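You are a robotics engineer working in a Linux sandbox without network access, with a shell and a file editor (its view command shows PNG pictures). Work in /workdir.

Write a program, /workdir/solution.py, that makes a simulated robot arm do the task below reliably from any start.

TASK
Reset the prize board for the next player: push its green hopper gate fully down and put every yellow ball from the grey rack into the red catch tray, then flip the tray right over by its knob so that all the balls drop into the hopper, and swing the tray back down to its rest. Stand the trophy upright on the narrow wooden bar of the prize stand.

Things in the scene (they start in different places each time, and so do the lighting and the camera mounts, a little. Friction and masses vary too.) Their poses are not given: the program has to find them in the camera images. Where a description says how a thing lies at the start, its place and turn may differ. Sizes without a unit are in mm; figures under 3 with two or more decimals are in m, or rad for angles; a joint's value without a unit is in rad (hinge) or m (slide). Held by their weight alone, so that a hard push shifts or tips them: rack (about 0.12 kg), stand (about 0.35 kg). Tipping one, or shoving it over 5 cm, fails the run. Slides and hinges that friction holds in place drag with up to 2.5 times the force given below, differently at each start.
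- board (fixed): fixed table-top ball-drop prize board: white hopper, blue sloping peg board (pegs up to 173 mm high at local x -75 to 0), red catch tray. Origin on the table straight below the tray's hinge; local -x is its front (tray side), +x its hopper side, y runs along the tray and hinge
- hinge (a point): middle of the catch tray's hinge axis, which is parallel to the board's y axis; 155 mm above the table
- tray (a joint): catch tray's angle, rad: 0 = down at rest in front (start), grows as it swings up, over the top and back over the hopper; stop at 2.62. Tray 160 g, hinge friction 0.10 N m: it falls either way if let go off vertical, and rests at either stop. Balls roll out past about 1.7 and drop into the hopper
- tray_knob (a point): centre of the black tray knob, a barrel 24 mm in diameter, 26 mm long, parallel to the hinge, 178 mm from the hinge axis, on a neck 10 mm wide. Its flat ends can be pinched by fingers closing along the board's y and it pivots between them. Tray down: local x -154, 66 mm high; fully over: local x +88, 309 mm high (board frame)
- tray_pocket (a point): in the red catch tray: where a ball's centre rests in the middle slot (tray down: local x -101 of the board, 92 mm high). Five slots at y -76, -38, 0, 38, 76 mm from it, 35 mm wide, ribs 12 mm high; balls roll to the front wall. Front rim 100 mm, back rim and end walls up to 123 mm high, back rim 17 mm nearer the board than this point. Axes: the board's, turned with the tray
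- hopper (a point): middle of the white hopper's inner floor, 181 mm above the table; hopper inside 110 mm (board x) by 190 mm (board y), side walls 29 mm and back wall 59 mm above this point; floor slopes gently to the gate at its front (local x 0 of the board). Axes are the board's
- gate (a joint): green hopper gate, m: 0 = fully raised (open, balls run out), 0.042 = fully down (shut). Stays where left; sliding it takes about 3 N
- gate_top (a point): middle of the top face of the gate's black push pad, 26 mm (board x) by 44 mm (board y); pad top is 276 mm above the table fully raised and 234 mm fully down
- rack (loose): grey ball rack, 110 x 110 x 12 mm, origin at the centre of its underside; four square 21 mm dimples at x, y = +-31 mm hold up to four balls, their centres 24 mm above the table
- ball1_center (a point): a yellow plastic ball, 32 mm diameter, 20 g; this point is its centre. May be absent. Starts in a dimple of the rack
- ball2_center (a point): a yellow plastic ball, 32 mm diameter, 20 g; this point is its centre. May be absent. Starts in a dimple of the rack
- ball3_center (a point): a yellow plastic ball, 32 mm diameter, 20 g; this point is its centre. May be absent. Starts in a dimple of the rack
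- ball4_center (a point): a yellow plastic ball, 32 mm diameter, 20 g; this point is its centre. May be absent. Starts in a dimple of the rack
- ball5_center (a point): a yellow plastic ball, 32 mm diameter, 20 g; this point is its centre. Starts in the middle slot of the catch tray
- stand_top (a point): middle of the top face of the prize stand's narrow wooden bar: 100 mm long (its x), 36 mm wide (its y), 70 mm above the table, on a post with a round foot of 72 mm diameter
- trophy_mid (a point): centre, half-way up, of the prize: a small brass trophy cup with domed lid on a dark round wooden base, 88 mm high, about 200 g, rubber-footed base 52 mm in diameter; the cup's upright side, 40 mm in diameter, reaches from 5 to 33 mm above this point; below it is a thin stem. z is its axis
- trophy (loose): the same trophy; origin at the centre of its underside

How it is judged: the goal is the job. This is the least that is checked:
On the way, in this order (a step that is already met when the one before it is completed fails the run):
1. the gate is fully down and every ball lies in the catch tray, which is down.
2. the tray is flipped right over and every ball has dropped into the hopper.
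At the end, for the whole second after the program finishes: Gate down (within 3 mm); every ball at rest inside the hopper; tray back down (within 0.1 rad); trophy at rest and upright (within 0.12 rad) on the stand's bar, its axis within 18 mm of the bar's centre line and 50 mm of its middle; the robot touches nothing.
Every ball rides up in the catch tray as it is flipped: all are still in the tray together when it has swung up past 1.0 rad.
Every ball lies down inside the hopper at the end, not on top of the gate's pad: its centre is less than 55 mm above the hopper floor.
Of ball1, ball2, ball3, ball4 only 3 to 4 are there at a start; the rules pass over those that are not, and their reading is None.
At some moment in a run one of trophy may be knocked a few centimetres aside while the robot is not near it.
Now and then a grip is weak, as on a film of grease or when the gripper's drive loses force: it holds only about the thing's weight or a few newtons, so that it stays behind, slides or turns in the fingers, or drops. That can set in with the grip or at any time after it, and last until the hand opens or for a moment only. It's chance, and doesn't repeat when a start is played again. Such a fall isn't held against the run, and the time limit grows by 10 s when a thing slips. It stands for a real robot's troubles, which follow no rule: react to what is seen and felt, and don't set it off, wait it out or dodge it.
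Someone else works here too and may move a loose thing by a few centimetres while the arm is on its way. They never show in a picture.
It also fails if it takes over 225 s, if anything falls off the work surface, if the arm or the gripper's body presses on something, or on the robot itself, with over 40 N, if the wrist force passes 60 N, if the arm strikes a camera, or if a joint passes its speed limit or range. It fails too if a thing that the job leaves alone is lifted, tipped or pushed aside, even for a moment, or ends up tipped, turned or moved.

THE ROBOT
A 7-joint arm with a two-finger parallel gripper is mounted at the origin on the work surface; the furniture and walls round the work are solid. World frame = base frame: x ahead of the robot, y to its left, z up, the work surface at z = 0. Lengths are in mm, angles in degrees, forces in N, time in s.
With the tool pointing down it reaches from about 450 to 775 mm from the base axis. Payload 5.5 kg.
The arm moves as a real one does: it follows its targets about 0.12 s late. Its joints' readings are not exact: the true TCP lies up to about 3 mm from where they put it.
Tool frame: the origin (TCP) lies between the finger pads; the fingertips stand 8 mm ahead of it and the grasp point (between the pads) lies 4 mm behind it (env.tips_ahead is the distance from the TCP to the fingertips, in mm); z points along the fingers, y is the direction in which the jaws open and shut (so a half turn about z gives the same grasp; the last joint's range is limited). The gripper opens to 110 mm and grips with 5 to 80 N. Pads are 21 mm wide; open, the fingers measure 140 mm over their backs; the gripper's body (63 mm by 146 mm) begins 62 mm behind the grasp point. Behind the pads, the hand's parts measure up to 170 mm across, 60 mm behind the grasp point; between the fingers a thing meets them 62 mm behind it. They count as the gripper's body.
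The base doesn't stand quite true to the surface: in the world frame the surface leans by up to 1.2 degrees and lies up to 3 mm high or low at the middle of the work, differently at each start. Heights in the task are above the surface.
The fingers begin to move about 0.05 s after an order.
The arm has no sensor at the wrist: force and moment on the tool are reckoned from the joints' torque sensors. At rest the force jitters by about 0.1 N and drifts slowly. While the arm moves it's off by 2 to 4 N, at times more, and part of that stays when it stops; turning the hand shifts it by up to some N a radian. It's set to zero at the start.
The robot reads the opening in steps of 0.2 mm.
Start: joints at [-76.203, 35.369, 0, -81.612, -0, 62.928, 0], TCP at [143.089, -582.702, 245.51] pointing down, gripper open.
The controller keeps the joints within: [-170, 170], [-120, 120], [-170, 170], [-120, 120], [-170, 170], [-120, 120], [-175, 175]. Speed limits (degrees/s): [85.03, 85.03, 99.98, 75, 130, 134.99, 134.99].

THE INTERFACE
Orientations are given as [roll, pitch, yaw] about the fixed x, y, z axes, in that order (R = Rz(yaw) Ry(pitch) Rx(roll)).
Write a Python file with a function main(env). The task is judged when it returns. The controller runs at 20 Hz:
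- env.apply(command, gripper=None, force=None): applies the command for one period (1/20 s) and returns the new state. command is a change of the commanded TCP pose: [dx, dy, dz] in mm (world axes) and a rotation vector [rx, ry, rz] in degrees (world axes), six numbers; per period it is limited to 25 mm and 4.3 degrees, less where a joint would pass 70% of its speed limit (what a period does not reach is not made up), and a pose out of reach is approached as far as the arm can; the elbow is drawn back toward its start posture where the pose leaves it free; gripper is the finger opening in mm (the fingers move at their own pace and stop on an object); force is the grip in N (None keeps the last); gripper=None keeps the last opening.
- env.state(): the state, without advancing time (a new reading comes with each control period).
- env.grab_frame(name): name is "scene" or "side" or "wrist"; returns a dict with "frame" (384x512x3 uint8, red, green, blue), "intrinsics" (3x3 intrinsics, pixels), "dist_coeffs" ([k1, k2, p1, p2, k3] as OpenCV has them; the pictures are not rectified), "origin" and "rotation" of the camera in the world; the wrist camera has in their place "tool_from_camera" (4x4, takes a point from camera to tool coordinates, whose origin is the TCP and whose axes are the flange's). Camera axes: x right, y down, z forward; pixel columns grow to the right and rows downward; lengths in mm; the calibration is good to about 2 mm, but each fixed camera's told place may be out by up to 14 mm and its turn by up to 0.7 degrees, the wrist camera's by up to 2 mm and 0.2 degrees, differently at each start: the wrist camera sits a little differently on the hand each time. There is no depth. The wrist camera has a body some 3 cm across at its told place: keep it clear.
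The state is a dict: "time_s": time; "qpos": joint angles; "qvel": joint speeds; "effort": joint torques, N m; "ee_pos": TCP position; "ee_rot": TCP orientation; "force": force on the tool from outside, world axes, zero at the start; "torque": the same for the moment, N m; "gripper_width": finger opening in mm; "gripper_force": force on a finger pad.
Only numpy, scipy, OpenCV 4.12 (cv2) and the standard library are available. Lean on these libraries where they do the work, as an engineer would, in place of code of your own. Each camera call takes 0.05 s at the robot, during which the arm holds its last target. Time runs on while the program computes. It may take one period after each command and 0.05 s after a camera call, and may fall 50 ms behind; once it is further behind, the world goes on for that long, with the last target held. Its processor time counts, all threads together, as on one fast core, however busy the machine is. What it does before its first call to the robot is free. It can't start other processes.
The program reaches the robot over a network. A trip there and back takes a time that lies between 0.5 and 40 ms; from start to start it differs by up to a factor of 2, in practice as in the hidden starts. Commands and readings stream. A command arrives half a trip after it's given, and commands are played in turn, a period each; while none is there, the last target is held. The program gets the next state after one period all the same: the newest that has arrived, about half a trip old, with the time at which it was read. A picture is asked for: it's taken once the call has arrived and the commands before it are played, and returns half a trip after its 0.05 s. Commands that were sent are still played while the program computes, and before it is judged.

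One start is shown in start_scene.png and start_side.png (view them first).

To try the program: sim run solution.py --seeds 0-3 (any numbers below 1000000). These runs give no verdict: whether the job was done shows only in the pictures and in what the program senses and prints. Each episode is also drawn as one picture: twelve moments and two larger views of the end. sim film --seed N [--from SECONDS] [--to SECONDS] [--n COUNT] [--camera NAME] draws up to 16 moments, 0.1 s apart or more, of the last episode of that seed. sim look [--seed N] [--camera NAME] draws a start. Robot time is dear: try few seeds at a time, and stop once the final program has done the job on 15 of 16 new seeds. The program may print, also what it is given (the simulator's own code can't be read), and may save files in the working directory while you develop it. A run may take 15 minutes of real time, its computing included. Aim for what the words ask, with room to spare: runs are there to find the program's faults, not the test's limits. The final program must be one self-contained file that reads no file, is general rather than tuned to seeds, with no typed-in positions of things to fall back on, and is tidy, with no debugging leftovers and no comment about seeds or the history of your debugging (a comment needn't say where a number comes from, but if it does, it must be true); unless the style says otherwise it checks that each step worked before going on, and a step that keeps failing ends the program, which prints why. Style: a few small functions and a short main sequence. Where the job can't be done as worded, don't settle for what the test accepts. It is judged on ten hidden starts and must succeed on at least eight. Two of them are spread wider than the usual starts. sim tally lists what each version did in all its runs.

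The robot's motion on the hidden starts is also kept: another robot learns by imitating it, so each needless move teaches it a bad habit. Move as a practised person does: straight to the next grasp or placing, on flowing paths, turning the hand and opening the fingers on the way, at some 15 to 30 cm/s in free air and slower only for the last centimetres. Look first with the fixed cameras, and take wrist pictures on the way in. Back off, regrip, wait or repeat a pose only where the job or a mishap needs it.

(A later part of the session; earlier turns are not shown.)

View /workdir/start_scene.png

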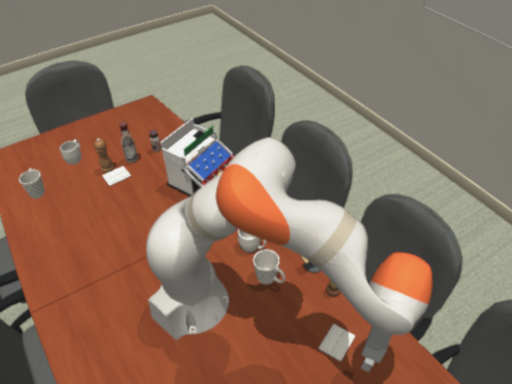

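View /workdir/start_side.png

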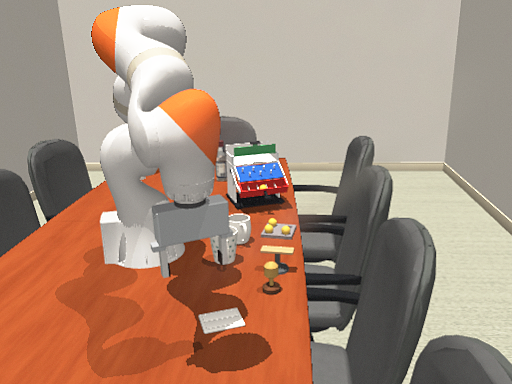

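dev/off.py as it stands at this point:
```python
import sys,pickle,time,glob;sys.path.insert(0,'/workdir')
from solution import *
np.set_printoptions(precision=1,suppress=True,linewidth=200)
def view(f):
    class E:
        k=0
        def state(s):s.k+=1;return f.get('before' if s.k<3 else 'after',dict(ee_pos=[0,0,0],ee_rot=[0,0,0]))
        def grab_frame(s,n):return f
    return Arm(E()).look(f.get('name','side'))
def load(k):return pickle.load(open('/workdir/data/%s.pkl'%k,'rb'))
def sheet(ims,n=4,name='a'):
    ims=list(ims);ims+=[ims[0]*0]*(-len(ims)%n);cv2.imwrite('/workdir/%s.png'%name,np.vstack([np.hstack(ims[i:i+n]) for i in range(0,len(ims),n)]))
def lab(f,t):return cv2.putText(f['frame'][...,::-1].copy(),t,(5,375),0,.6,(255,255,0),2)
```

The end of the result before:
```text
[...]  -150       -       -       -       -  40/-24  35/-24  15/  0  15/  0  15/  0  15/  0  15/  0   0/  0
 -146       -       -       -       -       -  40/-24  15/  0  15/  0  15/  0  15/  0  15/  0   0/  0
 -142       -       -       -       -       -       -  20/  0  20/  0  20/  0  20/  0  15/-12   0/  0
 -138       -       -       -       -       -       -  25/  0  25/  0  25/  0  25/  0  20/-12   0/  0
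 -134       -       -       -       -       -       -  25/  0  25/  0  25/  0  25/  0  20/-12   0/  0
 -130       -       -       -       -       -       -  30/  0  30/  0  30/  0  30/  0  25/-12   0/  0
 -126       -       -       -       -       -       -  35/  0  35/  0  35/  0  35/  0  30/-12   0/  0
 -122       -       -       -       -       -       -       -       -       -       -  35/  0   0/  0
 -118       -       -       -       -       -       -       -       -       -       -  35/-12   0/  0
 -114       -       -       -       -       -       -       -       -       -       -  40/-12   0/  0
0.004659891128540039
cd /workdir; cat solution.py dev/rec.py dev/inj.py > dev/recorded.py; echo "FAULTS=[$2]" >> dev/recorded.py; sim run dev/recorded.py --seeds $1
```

```bash
cd /workdir; t(){ cat solution.py dev/rec.py > dev/recorded.py; printf 'POST=False\ndef flip_tray(a,s):raise Failure("test ends, filled %%s"%%s.filled)\n%s\n' "$2" >> dev/recorded.py; sim run dev/recorded.py --seeds $1; }; cd dev; python3 - <<'E'
from off import *
fr,log=load('r_110219');sc=Scene()
for f in fr:
    if f['name']=='wrist' and f['tag'] in('survey','shut_gate'):sc.board.update(view(f))
print([sc.board.local(b) for b in sc.note_balls(view([f for f in fr if f['tag']=='close_in'][1]))])
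E
cd ..; t 203 ""
```

```text
[array([-194.6,  -20.5,   20.1]), array([-213.2,   38.6,   19.7]), array([-253.5,  -39.1,   19.3]), array([-272.2,   20.2,   18.9])]
seed 203: ran (25.03 s)
  peaks (forces smoothed over 0.04 s; joint_speed as a share of its limit): {'wrist_N': 23.21, 'joint_speed': 0.56}; upsets: ['trophy knocked at 20.5 s']
  printed:
    Stopped: test ends, filled [np.True_, np.True_, np.True_, np.True_, np.True_]
    rec 115722 ended at 23.675 max|F| (29, 'shut_gate/feel/recoil') max q7 136.0 min q4 -119.0
seed 203 drawn, picture: /workdir/pics/film_59_203.png
1 run
```

```bash
cd /workdir; t(){ cat solution.py dev/rec.py > dev/recorded.py; printf 'POST=False\ndef flip_tray(a,s):raise Failure("test ends, filled %%s"%%s.filled)\n%s\n' "$2" >> dev/recorded.py; sim run dev/recorded.py --seeds $1; }; t 337 "BULK=BULK-[30,0,0]"; sim tally | tail -3; cd dev;  python3 - <<'E'
from off import *
for k in ('115722','110219'):
  fr,log=load('r_'+k);print(k)
  for l in log:
    if 'pick_ball' in l[4] and 7.9<l[3]['time_s']<10.4 and l[3]['ee_pos'][2]<115:print('%.2f'%l[3]['time_s'],l[3]['ee_pos'],l[3]['ee_rot'],l[3]['force'],l[3]['gripper_width'].__round__(1),l[4][-24:])
E
```

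```text
seed 337: ran (30.82 s)
  peaks (forces smoothed over 0.04 s; joint_speed as a share of its limit): {'wrist_N': 30.01, 'joint_speed': 0.7}
  printed:
    A ball did not reach the tray; looking for it.
    Stopped: a ball is nowhere to be seen on the table
    rec 110219 ended at 29.4583 max|F| (33, 'return_balls/load_tray/drop_ball/lower/move') max q7 125.0 min q4 -119.0
seed 337 drawn, picture: /workdir/pics/film_60_337.png
1 run
version 20, dev/recorded.py: 1 runs, on seeds 203; peak wrist force 23 N, highest fall 27 mm, largest shift of a thing to be left alone 1 mm
version 21, dev/recorded.py: 1 runs, on seeds 337; peak wrist force 30 N, highest fall 50 mm, largest shift of a thing to be left alone 0 mm
The program as it stands hasn't run.
115722
8.29 [449.2 148.7 111.6] [177.8  -7.4  97. ] [-2.1 -0.1 -0.1] 50.1 /pick_ball/close_in/move
8.40 [450.5 143.   91.7] [178.2  -5.9  96.9] [-1.4  0.7 -1.5] 50.1 ck_ball/grasp/lower/move
8.45 [451.  141.7  86.3] [178.3  -5.5  96.9] [-1.8 -0.   0.9] 50.1 ck_ball/grasp/lower/move
8.50 [451.5 141.   80.3] [178.4  -5.   96.9] [-0.5  1.3  0.3] 50.1 ck_ball/grasp/lower/move
8.55 [451.8 140.8  74.3] [178.4  -4.7  96.9] [-2.1  0.7 -0.1] 50.1 ck_ball/grasp/lower/move
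8.60 [452.  141.   68.2] [178.5  -4.6  96.9] [-1.1 -0.1 -0.6] 50.1 ck_ball/grasp/lower/move
8.65 [452.2 141.4  62.2] [178.5  -4.5  96.9] [-1.2 -1.1 -0.2] 50.1 ck_ball/grasp/lower/move
8.70 [452.4 141.8  56.2] [178.5  -4.5  96.9] [-2.  -0.3 -0.8] 50.1 ck_ball/grasp/lower/move
8.75 [452.5 142.1  50.2] [178.5  -4.5  96.9] [-1.4 -0.4 -1.6] 50.1 ck_ball/grasp/lower/move
8.80 [452.7 142.5  44.3] [178.5  -4.5  96.9] [-2.5  0.5 -1.6] 50.1 ck_ball/grasp/lower/move
8.85 [452.8 142.8  38.9] [178.5  -4.5  96.9] [-1.9  1.2 -1.8] 50.1 ck_ball/grasp/lower/move
8.90 [452.9 143.1  34.4] [178.5  -4.5  96.9] [-2.4  0.3 -2.1] 50.1 ck_ball/grasp/lower/move
8.95 [452.9 143.3  31.3] [178.5  -4.5  96.9] [-2.3  1.  -2.2] 50.1 ck_ball/grasp/lower/move
9.00 [452.9 143.5  29.4] [178.5  -4.5  96.9] [-2.5  0.4 -2. ] 50.1 ck_ball/grasp/lower/hold
9.05 [453.  143.5  28.5] [178.5  -4.5  96.9] [-1.7 -0.3 -1.7] 50.1 ck_ball/grasp/lower/hold
9.10 [453.  143.5  28.2] [178.5  -4.5  96.9] [-1.6 -0.1 -1.2] 50.1 ick_ball/grasp/grip/hold
9.15 [453.1 143.6  28. ] [178.5  -4.5  96.9] [-1.9  0.2 -1.3] 43.1 ick_ball/grasp/grip/hold
9.20 [453.1 143.6  28. ] [178.5  -4.5  96.9] [-1.7  0.1 -1.3] 31.2 ick_ball/grasp/grip/hold
9.25 [453.1 143.6  28. ] [178.5  -4.5  96.9] [-1.8  0.2 -1.1] 31.0 ick_ball/grasp/grip/hold
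9.30 [453.1 143.6  28. ] [178.5  -4.5  96.9] [-1.6  0.1 -2. ] 31.0 load_tray/pick_ball/move
9.35 [453.  143.5  28.7] [178.5  -4.5  96.9] [-1.5  0.5 -2.7] 31.0 load_tray/pick_ball/move
9.40 [452.9 143.3  31. ] [178.5  -4.5  96.9] [-1.8  0.6 -3.3] 31.0 load_tray/pick_ball/move
9.45 [452.7 142.9  35.5] [178.5  -4.5  96.9] [-1.   0.2 -2.6] 31.0 load_tray/pick_ball/move
9.50 [452.7 142.3  42.3] [178.5  -4.5  96.9] [-2.   0.1 -4.2] 31.0 load_tray/pick_ball/move
9.55 [452.5 141.6  51.5] [178.5  -4.5  96.9] [-2.3 -0.3 -2.9] 31.0 load_tray/pick_ball/move
9.60 [452.5 140.7  62.2] [178.5  -4.5  96.9] [-0.9  0.3 -3. ] 31.0 load_tray/pick_ball/move
110219
8.67 [465.1  95.3  97.3] [174.1 -34.  107.9] [-0.7 -0.3 -2.3] 50.1 ray/pick_ball/grasp/move
8.72 [465.1  96.3  92.6] [175.  -34.  106.5] [ 1.2  0.1 -0.6] 50.1 ray/pick_ball/grasp/move
8.77 [465.   98.3  87.5] [176.1 -33.7 104.7] [ 1.9 -0.5 -1.2] 50.1 ray/pick_ball/grasp/move
8.82 [464.7 100.8  83.3] [177.3 -33.2 102.8] [ 0.3  1.2 -3.5] 50.1 ray/pick_ball/grasp/move
8.87 [464.4 103.2  80.8] [178.4 -32.8 101. ] [-0.5  1.1 -2.4] 50.1 ray/pick_ball/grasp/move
8.92 [464.2 104.9  80.4] [179.5 -32.3  99.4] [-1.3  1.4 -2.6] 50.1 ray/pick_ball/grasp/move
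8.97 [464.1 105.8  82.1] [-179.7  -31.8   98. ] [-0.5  1.6 -2.4] 50.1 ray/pick_ball/grasp/move
9.02 [464.2 105.8  85.1] [-178.9  -31.4   96.7] [-0.3  0.6 -1.6] 50.1 ck_ball/grasp/lower/move
9.07 [464.4 105.5  88. ] [-178.4  -31.1   95.7] [-0.   0.6  0.8] 50.1 ck_ball/grasp/lower/move
9.12 [464.5 105.8  89.6] [-177.9  -30.8   95. ] [ 1.1 -0.8  1.1] 50.1 ck_ball/grasp/lower/move
9.17 [464.5 106.9  89.4] [-177.6  -30.6   94.4] [ 0.5 -1.3  1.8] 50.1 ck_ball/grasp/lower/move
9.22 [464.3 109.   87.1] [-177.5  -30.5   94.1] [ 0.7 -0.9  1.8] 50.1 ck_ball/grasp/lower/move
9.27 [463.9 111.7  83.3] [-177.4  -30.5   94. ] [0.4 0.3 0.2] 50.1 ck_ball/grasp/lower/move
9.32 [463.5 114.7  78.8] [-177.3  -30.4   93.9] [-0.7 -0.1  0. ] 50.1 ck_ball/grasp/lower/move
9.37 [463.1 117.9  74. ] [-177.3  -30.4   93.9] [-0.2  0.1 -0.4] 50.1 ck_ball/grasp/lower/move
9.42 [462.6 121.2  69.1] [-177.3  -30.4   93.9] [-0.2  0.4 -0.9] 50.1 ck_ball/grasp/lower/move
9.47 [462.2 124.5  64.1] [-177.3  -30.4   93.9] [-0.4  0.3 -0.4] 50.1 ck_ball/grasp/lower/move
9.52 [461.8 127.7  59.1] [-177.3  -30.4   93.9] [-0.3  0.9 -0.6] 50.1 ck_ball/grasp/lower/move
9.57 [461.4 131.   54.2] [-177.3  -30.4   93.9] [-0.   0.7 -0.5] 50.1 ck_ball/grasp/lower/move
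9.62 [461.  133.9  49.7] [-177.3  -30.4   93.9] [-0.3  1.2  0.1] 50.1 ck_ball/grasp/lower/move
9.67 [460.7 136.3  46.2] [-177.3  -30.4   93.9] [-0.3  0.  -0.7] 50.1 ck_ball/grasp/lower/move
9.72 [460.4 138.   43.6] [-177.2  -30.4   93.9] [-0.5  0.6 -1.6] 50.1 ck_ball/grasp/lower/move
9.77 [460.3 138.9  42.2] [-177.2  -30.4   93.9] [-0.5  0.3 -0.8] 50.1 ck_ball/grasp/lower/hold
9.82 [460.3 139.3  41.5] [-177.2  -30.4   93.9] [-0.3 -0.9 -0.2] 50.1 ck_ball/grasp/lower/hold
9.87 [460.3 139.5  41.3] [-177.3  -30.4   93.9] [-0.6 -1.   0.1] 50.1 ck_ball/grasp/lower/hold
9.92 [460.3 139.6  41.2] [-177.3  -30.4   93.9] [-0.5 -0.9  0.2] 50.1 ck_ball/grasp/lower/hold
9.97 [460.3 139.6  41.1] [-177.3  -30.4   93.9] [-0.5 -0.8  0.2] 50.1 ck_ball/grasp/lower/hold
10.02 [460.3 139.6  41.1] [-177.3  -30.4   93.9] [-0.3 -1.   0.1] 50.1 ck_ball/grasp/lower/hold
10.07 [460.3 139.6  41.1] [-177.3  -30.4   93.9] [-0.4 -0.8  0. ] 50.1 ck_ball/grasp/lower/hold
10.12 [460.3 139.6  41.1] [-177.3  -30.4   93.9] [-0.7 -0.9  0.3] 50.1 ck_ball/grasp/lower/hold
10.17 [460.3 139.6  41.1] [-177.3  -30.4   93.9] [-0.6 -1.   0.2] 50.1 ck_ball/grasp/lower/hold
10.22 [460.3 139.6  41.1] [-177.3  -30.4   93.9] [-0.5 -1.1  0.1] 50.1 ck_ball/grasp/lower/hold
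10.27 [460.3 139.6  41.1] [-177.3  -30.5   93.9] [-0.3  0.5  1.1] 50.1 ck_ball/grasp/lower/move
10.32 [460.3 139.6  40.8] [-177.7  -31.2   94.4] [0.4 1.4 1.2] 50.1 ck_ball/grasp/lower/move
10.37 [460.5 137.8  39.5] [-178.1  -32.    94.9] [-0.4  1.3  0.7] 50.1 ck_ball/grasp/lower/move
```

```bash
cd /workdir/dev;  python3 - <<'E'
from off import *
fr,log=load('r_110219');p=np.array([143.09,-582.7,245.51]);L=np.array([85.03, 85.03, 99.98, 75, 130, 134.99, 134.99])
for i,l in enumerate(log):
    p=p+l[0][:3];s=l[3]
    if 7<s['time_s']<15.5 and (i%2==0 or 7.6<s['time_s']<9.2):print('%.2f'%s['time_s'],p,s['ee_pos'],s['ee_rot'],'q4 %.0f'%s['qpos'][3],(100*np.array(s['qvel'])/L).round().astype(int),s['force'],round(s['gripper_width']),l[4][-22:])
E
```

```text
7.09 [423.8 303.  268.4] [423.4 304.3 251.1] [-179.8    0.6   96.6] q4 -96 [  1 -13  -1  11   2  13  -2] [ 0. -0. -2.] 0 ick_ball/close_in/move
7.19 [425.2 295.9 276.6] [423.9 302.9 265.5] [-179.9    0.2   96.9] q4 -95 [ -9 -16   0   0   7   5 -13] [-0.6  2.   0.5] 23 ick_ball/close_in/move
7.29 [427.6 283.4 276.4] [425.2 296.5 274.3] [179.8  -1.3  97.7] q4 -96 [-25 -17   3 -18  14  -9 -29] [-1.2  1.2  1.1] 46 ick_ball/close_in/move
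7.39 [431.1 265.7 267.8] [427.4 284.9 275.3] [179.2  -3.8  99.3] q4 -98 [-43 -16   7 -36  25 -22 -49] [0.1 2.7 1.2] 50 ick_ball/close_in/move
7.49 [435.2 244.3 252.3] [430.6 268.5 268. ] [178.3  -7.4 101.5] q4 -101 [-58  -8  11 -43  33 -28 -65] [-0.7 -0.3  1.5] 50 ick_ball/close_in/move
7.59 [439.5 222.7 236.6] [434.  250.4 256. ] [177.2 -11.1 103.9] q4 -104 [-62   1  13 -36  36 -23 -69] [-0.7 -1.2 -0.2] 50 ick_ball/close_in/move
7.64 [441.6 212.  228.7] [435.7 241.6 249.7] [176.7 -12.8 105. ] q4 -105 [-62   5  15 -32  36 -20 -69] [ 0.1 -1.1 -0.3] 50 ick_ball/close_in/move
7.69 [443.7 201.2 220.9] [437.3 233.1 243.5] [176.  -14.5 106.2] q4 -107 [-62   9  15 -28  35 -17 -69] [-1.1  1.2 -0.9] 50 ick_ball/close_in/move
7.74 [445.8 190.4 213. ] [438.9 224.7 237.3] [175.4 -16.1 107.3] q4 -108 [-63  12  16 -24  35 -13 -70] [-0.3  0.9  0.3] 50 ick_ball/close_in/move
7.79 [447.9 179.6 205.2] [440.6 216.3 231.2] [174.7 -17.7 108.5] q4 -108 [-63  15  17 -20  34 -10 -70] [-0.3  1.   0.1] 50 ick_ball/close_in/move
7.84 [450.  168.9 197.3] [442.2 208.  225. ] [174.  -19.2 109.8] q4 -109 [-64  19  18 -17  33  -7 -70] [-1.4 -0.3  1.2] 50 ick_ball/close_in/move
7.89 [452.1 158.1 189.5] [443.9 199.4 218.8] [173.2 -20.8 111. ] q4 -110 [-65  23  18 -13  31  -5 -70] [-0.4  1.4 -0.3] 50 ick_ball/close_in/move
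7.94 [454.2 147.3 181.6] [445.7 190.4 212.1] [172.4 -22.3 112.3] q4 -110 [-66  27  17  -9  29  -2 -70] [-1.9  1.2 -0.4] 50 ick_ball/close_in/move
7.99 [456.3 136.5 173.8] [447.6 180.6 205. ] [171.6 -23.9 113.6] q4 -110 [-66  31  16  -6  26   0 -69] [-0.3  2.1  0.5] 50 ick_ball/close_in/move
8.04 [458.4 125.7 165.9] [449.7 170.3 197.5] [170.7 -25.3 115. ] q4 -110 [-63  35  14  -1  22   2 -65] [-1.3 -0.3  0.1] 50 ick_ball/close_in/move
8.09 [460.5 115.  158.1] [451.8 159.6 189.8] [169.8 -26.7 116.2] q4 -110 [-59  37  11   3  17   4 -60] [ 0.8 -0.5 -0.2] 50 ick_ball/close_in/move
8.14 [462.6 104.2 150.2] [454.  148.9 182.1] [168.9 -27.9 117.4] q4 -110 [-54  38   9   7  12   5 -54] [-1.2 -0.2 -0.3] 50 ick_ball/close_in/move
8.19 [464.7  93.5 142.5] [456.1 138.2 174.3] [168.1 -29.  118.5] q4 -110 [-49  38   6  10   8   6 -48] [ 0.1  0.5 -0.3] 50 ick_ball/close_in/move
8.30 [466.4  84.9 133.3] [459.8 118.6 160.1] [166.8 -30.6 120.1] q4 -109 [-20  19   1   7   2   3 -18] [-0.5 -1.8 -1. ] 50 ick_ball/close_in/move
8.35 [467.8  78.5 122.9] [460.9 113.2 155.4] [166.8 -31.  120. ] q4 -109 [-13  22  -5   9   1   1  -7] [-0.5  2.   2.9] 50 ick_ball/close_in/move
8.40 [468.8  74.3 111.5] [462.3 107.  148.2] [167.3 -31.4 119. ] q4 -108 [-9 28 -9 11  1 -1  0] [-0.8 -0.5  1.5] 50 ick_ball/close_in/move
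8.45 [469.3  72.5  99.7] [463.7 101.2 139. ] [168.3 -31.9 117.4] q4 -108 [ -4  33 -11  11   3  -4   7] [-1.3 -2.   1.6] 50 ick_ball/close_in/move
8.50 [469.4  73.1  88.5] [464.7  96.9 128.4] [169.6 -32.5 115.2] q4 -108 [  1  35 -11  11   5  -6  13] [ 1.  -1.8  1. ] 50 ick_ball/close_in/move
8.55 [469.1  75.6  78.8] [465.3  94.6 117.3] [171.1 -33.1 112.7] q4 -107 [  5  35 -10   9   7  -8  16] [ 0.1 -2.9 -0.8] 50 ick_ball/close_in/move
8.67 [468.9  78.6  71.6] [465.1  95.3  97.3] [174.1 -34.  107.9] q4 -107 [ 6 13 -4  3  3 -5  9] [-0.7 -0.3 -2.3] 50 y/pick_ball/grasp/move
8.72 [468.6  81.5  66.9] [465.1  96.3  92.6] [175.  -34.  106.5] q4 -107 [14 11 -7  1  3 -9 18] [ 1.2  0.1 -0.6] 50 y/pick_ball/grasp/move
8.77 [468.5  84.   64.7] [465.   98.3  87.5] [176.1 -33.7 104.7] q4 -107 [ 20   8  -9  -1   2 -10  24] [ 1.9 -0.5 -1.2] 50 y/pick_ball/grasp/move
8.82 [468.3  85.7  64.8] [464.7 100.8  83.3] [177.3 -33.2 102.8] q4 -107 [ 22   4 -10  -1   2  -8  26] [ 0.3  1.2 -3.5] 50 y/pick_ball/grasp/move
8.87 [468.3  86.5  67.3] [464.4 103.2  80.8] [178.4 -32.8 101. ] q4 -107 [ 21  -2 -10  -1   1  -5  26] [-0.5  1.1 -2.4] 50 y/pick_ball/grasp/move
8.92 [468.4  85.8  71.8] [464.2 104.9  80.4] [179.5 -32.3  99.4] q4 -107 [ 18  -7 -10  -1  -1  -1  26] [-1.3  1.4 -2.6] 50 y/pick_ball/grasp/move
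8.97 [468.5  84.9  75.6] [464.1 105.8  82.1] [-179.7  -31.8   98. ] q4 -107 [ 15 -12  -9  -1  -2   3  24] [-0.5  1.6 -2.4] 50 y/pick_ball/grasp/move
9.02 [468.5  85.1  77.1] [464.2 105.8  85.1] [-178.9  -31.4   96.7] q4 -107 [ 12 -13  -9   0  -2   5  21] [-0.3  0.6 -1.6] 50 _ball/grasp/lower/move
9.07 [468.3  86.4  76.5] [464.4 105.5  88. ] [-178.4  -31.1   95.7] q4 -107 [  9 -10  -7   0  -2   3  17] [-0.   0.6  0.8] 50 _ball/grasp/lower/move
9.12 [468.   88.8  73.5] [464.5 105.8  89.6] [-177.9  -30.8   95. ] q4 -107 [ 8 -4 -4  0 -1  0 13] [ 1.1 -0.8  1.1] 50 _ball/grasp/lower/move
9.17 [467.6  92.1  68.5] [464.5 106.9  89.4] [-177.6  -30.6   94.4] q4 -107 [ 6  2  0 -1  0 -4  7] [ 0.5 -1.3  1.8] 50 _ball/grasp/lower/move
9.22 [467.2  95.4  63.5] [464.3 109.   87.1] [-177.5  -30.5   94.1] q4 -107 [ 5  9  3 -1  1 -8  3] [ 0.7 -0.9  1.8] 50 _ball/grasp/lower/move
9.32 [466.4 102.   53.5] [463.5 114.7  78.8] [-177.3  -30.4   93.9] q4 -107 [  4  14   5   0   2 -10   0] [-0.7 -0.1  0. ] 50 _ball/grasp/lower/move
9.42 [465.6 108.5  43.5] [462.6 121.2  69.1] [-177.3  -30.4   93.9] q4 -107 [  4  15   5   0   2 -11  -1] [-0.2  0.4 -0.9] 50 _ball/grasp/lower/move
9.52 [464.9 115.   33.8] [461.8 127.7  59.1] [-177.3  -30.4   93.9] q4 -107 [  4  15   5   1   2 -11  -1] [-0.3  0.9 -0.6] 50 _ball/grasp/lower/move
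9.62 [464.4 118.7  28. ] [461.  133.9  49.7] [-177.3  -30.4   93.9] q4 -107 [ 3 13  5  1  1 -9  0] [-0.3  1.2  0.1] 50 _ball/grasp/lower/move
9.72 [464.3 119.4  27. ] [460.4 138.   43.6] [-177.2  -30.4   93.9] q4 -107 [ 0  6  3  1  0 -4  0] [-0.5  0.6 -1.6] 50 _ball/grasp/lower/move
9.82 [464.3 119.4  27. ] [460.3 139.3  41.5] [-177.2  -30.4   93.9] q4 -107 [-1  2  2  0 -1 -1  1] [-0.3 -0.9 -0.2] 50 _ball/grasp/lower/hold
9.92 [464.3 119.4  27. ] [460.3 139.6  41.2] [-177.3  -30.4   93.9] q4 -107 [-1  0  2  0 -1 -1  1] [-0.5 -0.9  0.2] 50 _ball/grasp/lower/hold
10.02 [464.3 119.4  27. ] [460.3 139.6  41.1] [-177.3  -30.4   93.9] q4 -107 [-1  0  1  0 -1  0  1] [-0.3 -1.   0.1] 50 _ball/grasp/lower/hold
10.12 [464.3 119.4  27. ] [460.3 139.6  41.1] [-177.3  -30.4   93.9] q4 -107 [-1  0  2  0 -1  0  1] [-0.7 -0.9  0.3] 50 _ball/grasp/lower/hold
10.22 [464.3 119.4  27. ] [460.3 139.6  41.1] [-177.3  -30.4   93.9] q4 -107 [-1  0  1  0 -1  0  1] [-0.5 -1.1  0.1] 50 _ball/grasp/lower/hold
10.32 [465.5 113.4  22.7] [460.3 139.6  40.8] [-177.7  -31.2   94.4] q4 -107 [-30  12  18  -1   5   0 -23] [0.4 1.4 1.2] 50 _ball/grasp/lower/move
10.42 [467.3 104.4  16.5] [461.1 134.4  37.2] [-178.4  -32.4   95.2] q4 -107 [-17  12   4   5  -1   1 -11] [-0.6  0.3  0.8] 50 _ball/grasp/lower/move
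10.52 [468.2  99.8  13.2] [462.7 126.7  31.9] [-178.6  -32.7   95.3] q4 -106 [-10   9   0   6  -3   1  -5] [-1.5 -0.7 -2.3] 50 _ball/grasp/lower/move
10.62 [468.3  99.3  12.9] [463.7 121.8  28.4] [-178.6  -32.8   95.3] q4 -106 [-4  4  0  3 -2  0 -1] [-0.7 -0.8 -1.1] 50 _ball/grasp/lower/hold
10.72 [468.3  99.3  12.9] [463.9 120.4  27.4] [-178.6  -32.8   95.4] q4 -106 [-2  1  1  1 -1  0  0] [-0.8  0.9 -1.1] 50 _ball/grasp/lower/hold
10.82 [468.3  99.3  12.9] [464.  120.2  27.3] [-178.6  -32.8   95.4] q4 -106 [-1  0  1  0 -1  0  1] [-0.8  1.3 -0.2] 50 k_ball/grasp/grip/hold
10.92 [468.3  99.3  12.9] [464.  120.1  27.2] [-178.6  -32.8   95.4] q4 -106 [-1  0  1  0 -1  0  1] [-1.3  1.2 -0.6] 31 k_ball/grasp/grip/hold
11.02 [468.5  97.8  14.9] [464.  120.1  27.3] [-178.6  -32.8   95.4] q4 -106 [-1  0  1  0 -1  0  1] [-0.7  1.8 -1.2] 31 ad_tray/pick_ball/move
11.12 [469.4  90.5  25. ] [464.1 118.4  29.7] [-178.6  -32.8   95.4] q4 -106 [-4 -8 -1 -1 -3  6  2] [-1.5  1.  -2.9] 31 ad_tray/pick_ball/move
11.22 [471.   77.3  43.1] [464.9 111.8  38.9] [-178.6  -32.8   95.4] q4 -106 [ -9 -19  -3  -1  -5  14   3] [-0.6  1.9 -4. ] 31 ad_tray/pick_ball/move
11.32 [472.8  62.4  63.6] [466.5  99.7  55.5] [-178.6  -32.8   95.4] q4 -106 [-13 -28  -5   1  -7  21   4] [-0.5  1.  -1.8] 31 ad_tray/pick_ball/move
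11.42 [473.4  52.5  80. ] [468.4  85.7  74.6] [-178.6  -32.8   95.4] q4 -106 [-12 -26  -5   2  -6  19   4] [ 0.  -0.1 -0.7] 31 ad_tray/drop_ball/move
11.52 [470.3  51.7  94.9] [468.8  75.6  91.5] [-178.7  -32.3   95.4] q4 -106 [  2 -29  -6  -6  -7  10  10] [ 1.3 -1.7 -1.5] 31 ad_tray/drop_ball/move
11.62 [463.9  60.1 107.3] [466.2  73.5 106.5] [-178.7  -30.7   95.4] q4 -107 [ 22 -36  -9 -17  -9  -1  21] [ 0.4 -2.9 -0.9] 31 ad_tray/drop_ball/move
11.72 [454.2  77.3 116.6] [460.2  80.6 119.2] [-178.7  -27.6   95.4] q4 -108 [ 48 -41 -13 -26 -15 -12  35] [ 0.6 -2.7  0.6] 31 ad_tray/drop_ball/move
11.82 [442.6 100.8 123.2] [451.7  95.4 128.4] [-178.7  -23.5   95.4] q4 -110 [ 65 -35 -18 -25 -20 -15  45] [-0.1 -2.6 -0.1] 31 ad_tray/drop_ball/move
11.92 [430.9 124.2 129.8] [442.6 112.9 134.3] [-178.7  -19.5   95.5] q4 -112 [ 69 -27 -20 -18 -23 -11  48] [ 0.6  0.4 -0.5] 31 ad_tray/drop_ball/move
12.02 [419.7 146.6 136.1] [434.1 129.8 139.1] [-178.7  -15.9   95.6] q4 -113 [ 70 -21 -21 -11 -24  -6  50] [-0.1  0.4 -0.6] 31 ad_tray/drop_ball/move
12.12 [411.1 164.1 141. ] [425.8 146.4 143.8] [-178.7  -12.5   95.6] q4 -114 [ 70 -16 -21  -5 -26  -2  51] [ 0.4 -0.7 -0.4] 31 ad_tray/drop_ball/move
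12.22 [405.  176.3 142.8] [418.  162.  148.1] [-178.8   -9.3   95.6] q4 -114 [ 66 -10 -21   0 -27   2  49] [-1.3 -0.4  0.3] 31 y/drop_ball/lower/move
12.32 [401.7 182.8 136.9] [411.9 174.5 149.7] [-178.9   -6.4   95.7] q4 -114 [ 51   1 -16   2 -22   0  38] [-1.1  2.   2.3] 31 y/drop_ball/lower/move
12.42 [401.1 183.9 125.4] [408.3 181.7 144.8] [-179.    -4.2   95.7] q4 -114 [ 31  12 -11   1 -15  -5  23] [-0.6  1.2  0.4] 31 y/drop_ball/lower/move
12.52 [400.7 184.3 113.4] [407.1 184.1 134.8] [-179.    -2.7   95.7] q4 -113 [15 16 -6  0 -7 -9 10] [-0.4  0.8 -0.9] 31 y/drop_ball/lower/move
12.62 [400.5 184.7 104.7] [406.6 184.8 123.4] [-179.    -2.2   95.7] q4 -114 [  3  15  -1  -2  -1 -10   2] [ 0.  -0.8  0.7] 31 y/drop_ball/lower/move
12.72 [400.4 184.8 102. ] [406.2 185.2 114.8] [-179.    -2.1   95.7] q4 -114 [ 0  8  1 -1  0 -4  0] [-7.1 -2.5 31.8] 31 y/drop_ball/lower/move
12.82 [400.4 184.8 102.7] [406.  185.2 111.5] [-179.    -2.1   95.7] q4 -114 [ 0  1  0  0  0 -1  0] [-6.4 -4.  29.5] 31 drop_ball/release/hold
12.92 [400.4 184.8 105.2] [406.2 185.2 110.9] [-179.    -2.1   95.7] q4 -114 [0 0 0 0 0 0 0] [ 0.6 -0.8 -1.2] 40 ad_tray/drop_ball/move
13.02 [400.5 184.9 117.7] [406.  185.2 113.8] [-179.    -2.1   95.7] q4 -114 [  0 -10   0   1   0   7   1] [ 0.2  0.1 -3. ] 42 ad_tray/drop_ball/move
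13.12 [400.5 185.1 133.4] [406.1 185.3 124.7] [-179.    -2.1   95.7] q4 -114 [  1 -20  -1   3  -1  14   1] [-0.7  0.3 -1.5] 42 ad_tray/drop_ball/move
13.28 [401.8 183.8 146.3] [406.5 185.7 144.5] [-179.1   -2.1   95.7] q4 -113 [ 0 -8  0  2  0  6  0] [ 0.8 -0.1 -1.7] 42 ay/look_over_tray/move
13.38 [408.1 176.6 165.5] [407.7 183.9 153.9] [-179.    -2.1   95.7] q4 -113 [ -6 -16  -1   9  -1  16  -3] [-2.   0.3 -2.6] 65 ay/look_over_tray/move
13.48 [417.8 165.6 188.2] [413.5 177.6 171.3] [-179.    -2.1   95.7] q4 -112 [-14 -21  -3  18  -1  23  -9] [-1.9  0.8 -2.6] 94 ay/look_over_tray/move
13.58 [427.2 154.8 210.5] [422.4 167.7 192.9] [-179.    -2.1   95.7] q4 -110 [-16 -20  -3  23  -1  26 -11] [-0.7  0.5 -1.3] 99 ay/look_over_tray/move
13.68 [434.9 146.1 228.5] [431.7 157.2 214.7] [-179.    -2.1   95.7] q4 -108 [-15 -16  -3  24   0  24 -10] [ 0.7  0.2 -0.4] 100 ay/look_over_tray/move
13.78 [440.4 139.8 241.5] [439.5 148.3 233.2] [-179.1   -2.1   95.6] q4 -107 [-11 -11  -2  20   0  19  -8] [-0.9 -1.4  0.5] 100 ay/look_over_tray/move
13.88 [443.8 136.  249.5] [445.3 141.6 246.9] [-179.1   -2.1   95.6] q4 -105 [-8 -7 -1 15  0 13 -5] [-2.  -1.2  1.9] 100 ay/look_over_tray/move
13.98 [445.  134.6 252.4] [448.9 137.4 255.6] [-179.1   -2.1   95.6] q4 -105 [-5 -4  0  9  0  7 -3] [-1.3 -0.1 -0.7] 100 ay/look_over_tray/move
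14.15 [444.2 131.3 247.1] [450.7 134.9 259.7] [-179.1   -2.2   95.7] q4 -104 [-6  0  1 -3  4 -2 -5] [-0.4  0.2 -1.1] 93 ick_ball/close_in/move
14.25 [441.5 124.8 232.6] [450.  132.1 254.8] [-179.    -3.2   95.7] q4 -105 [-19   4   3 -15  14 -11 -18] [0.6 0.3 1.9] 60 ick_ball/close_in/move
14.35 [436.9 115.4 209.5] [447.6 126.  241.4] [-179.    -5.    95.7] q4 -106 [-25  11   4 -26  17 -21 -25] [0.7 0.4 1.4] 51 ick_ball/close_in/move
14.45 [432.  105.4 184.9] [443.6 117.2 220.4] [-179.    -6.4   95.7] q4 -109 [-23  17   3 -30  13 -26 -23] [-0.1 -0.5 -0.2] 50 ick_ball/close_in/move
14.55 [427.   95.5 160.3] [438.8 107.3 196.3] [-178.9   -6.9   95.6] q4 -111 [-16  21   1 -27   7 -27 -17] [0.1 0.6 0.1] 50 ick_ball/close_in/move
14.65 [422.2  85.8 136.4] [433.9  97.5 171.8] [-179.    -7.1   95.6] q4 -113 [-16  24   2 -24   5 -27 -16] [ 0.   0.3 -0.6] 50 ick_ball/close_in/move
14.81 [419.1  80.6 110.2] [428.2  86.5 143. ] [-178.9   -7.1   95.6] q4 -115 [ -9  21   3 -11   3 -20  -9] [0.8 0.1 3.5] 50 ick_ball/close_in/move
14.91 [416.1  75.8  84.8] [425.7  81.9 121.2] [-179.    -7.1   95.6] q4 -115 [-12  33   5 -12   4 -26 -11] [0.9 0.9 0.7] 50 ick_ball/close_in/move
15.01 [413.8  72.1  65.1] [422.6  77.2  96.9] [-178.9   -7.1   95.6] q4 -116 [-11  32   5  -8   4 -24 -10] [-0.1  0.2  0. ] 50 ick_ball/close_in/move
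15.17 [413.2  72.   52.1] [419.6  72.8  73.1] [-178.9   -7.1   95.6] q4 -117 [ -5  16   3  -1   1 -11  -3] [ 0.2 -0.3  0.6] 50 _ball/grasp/lower/move
15.27 [412.9  72.6  40.2] [419.1  72.6  61.8] [-178.9   -7.1   95.6] q4 -117 [ -3  19   4   1   1 -12  -2] [-1.1 -1.  -0.5] 50 _ball/grasp/lower/move
15.37 [412.6  73.2  28.2] [418.8  73.   50. ] [-178.9   -7.1   95.6] q4 -117 [ -3  19   4   2   1 -11  -2] [-0.2  0.7 -0.5] 50 _ball/grasp/lower/move
15.47 [412.3  73.8  17.4] [418.4  73.6  38. ] [-178.9   -7.1   95.6] q4 -117 [ -2  19   3   2   1 -11  -2] [-1.5 -1.  -0.2] 50 _ball/grasp/lower/move
```

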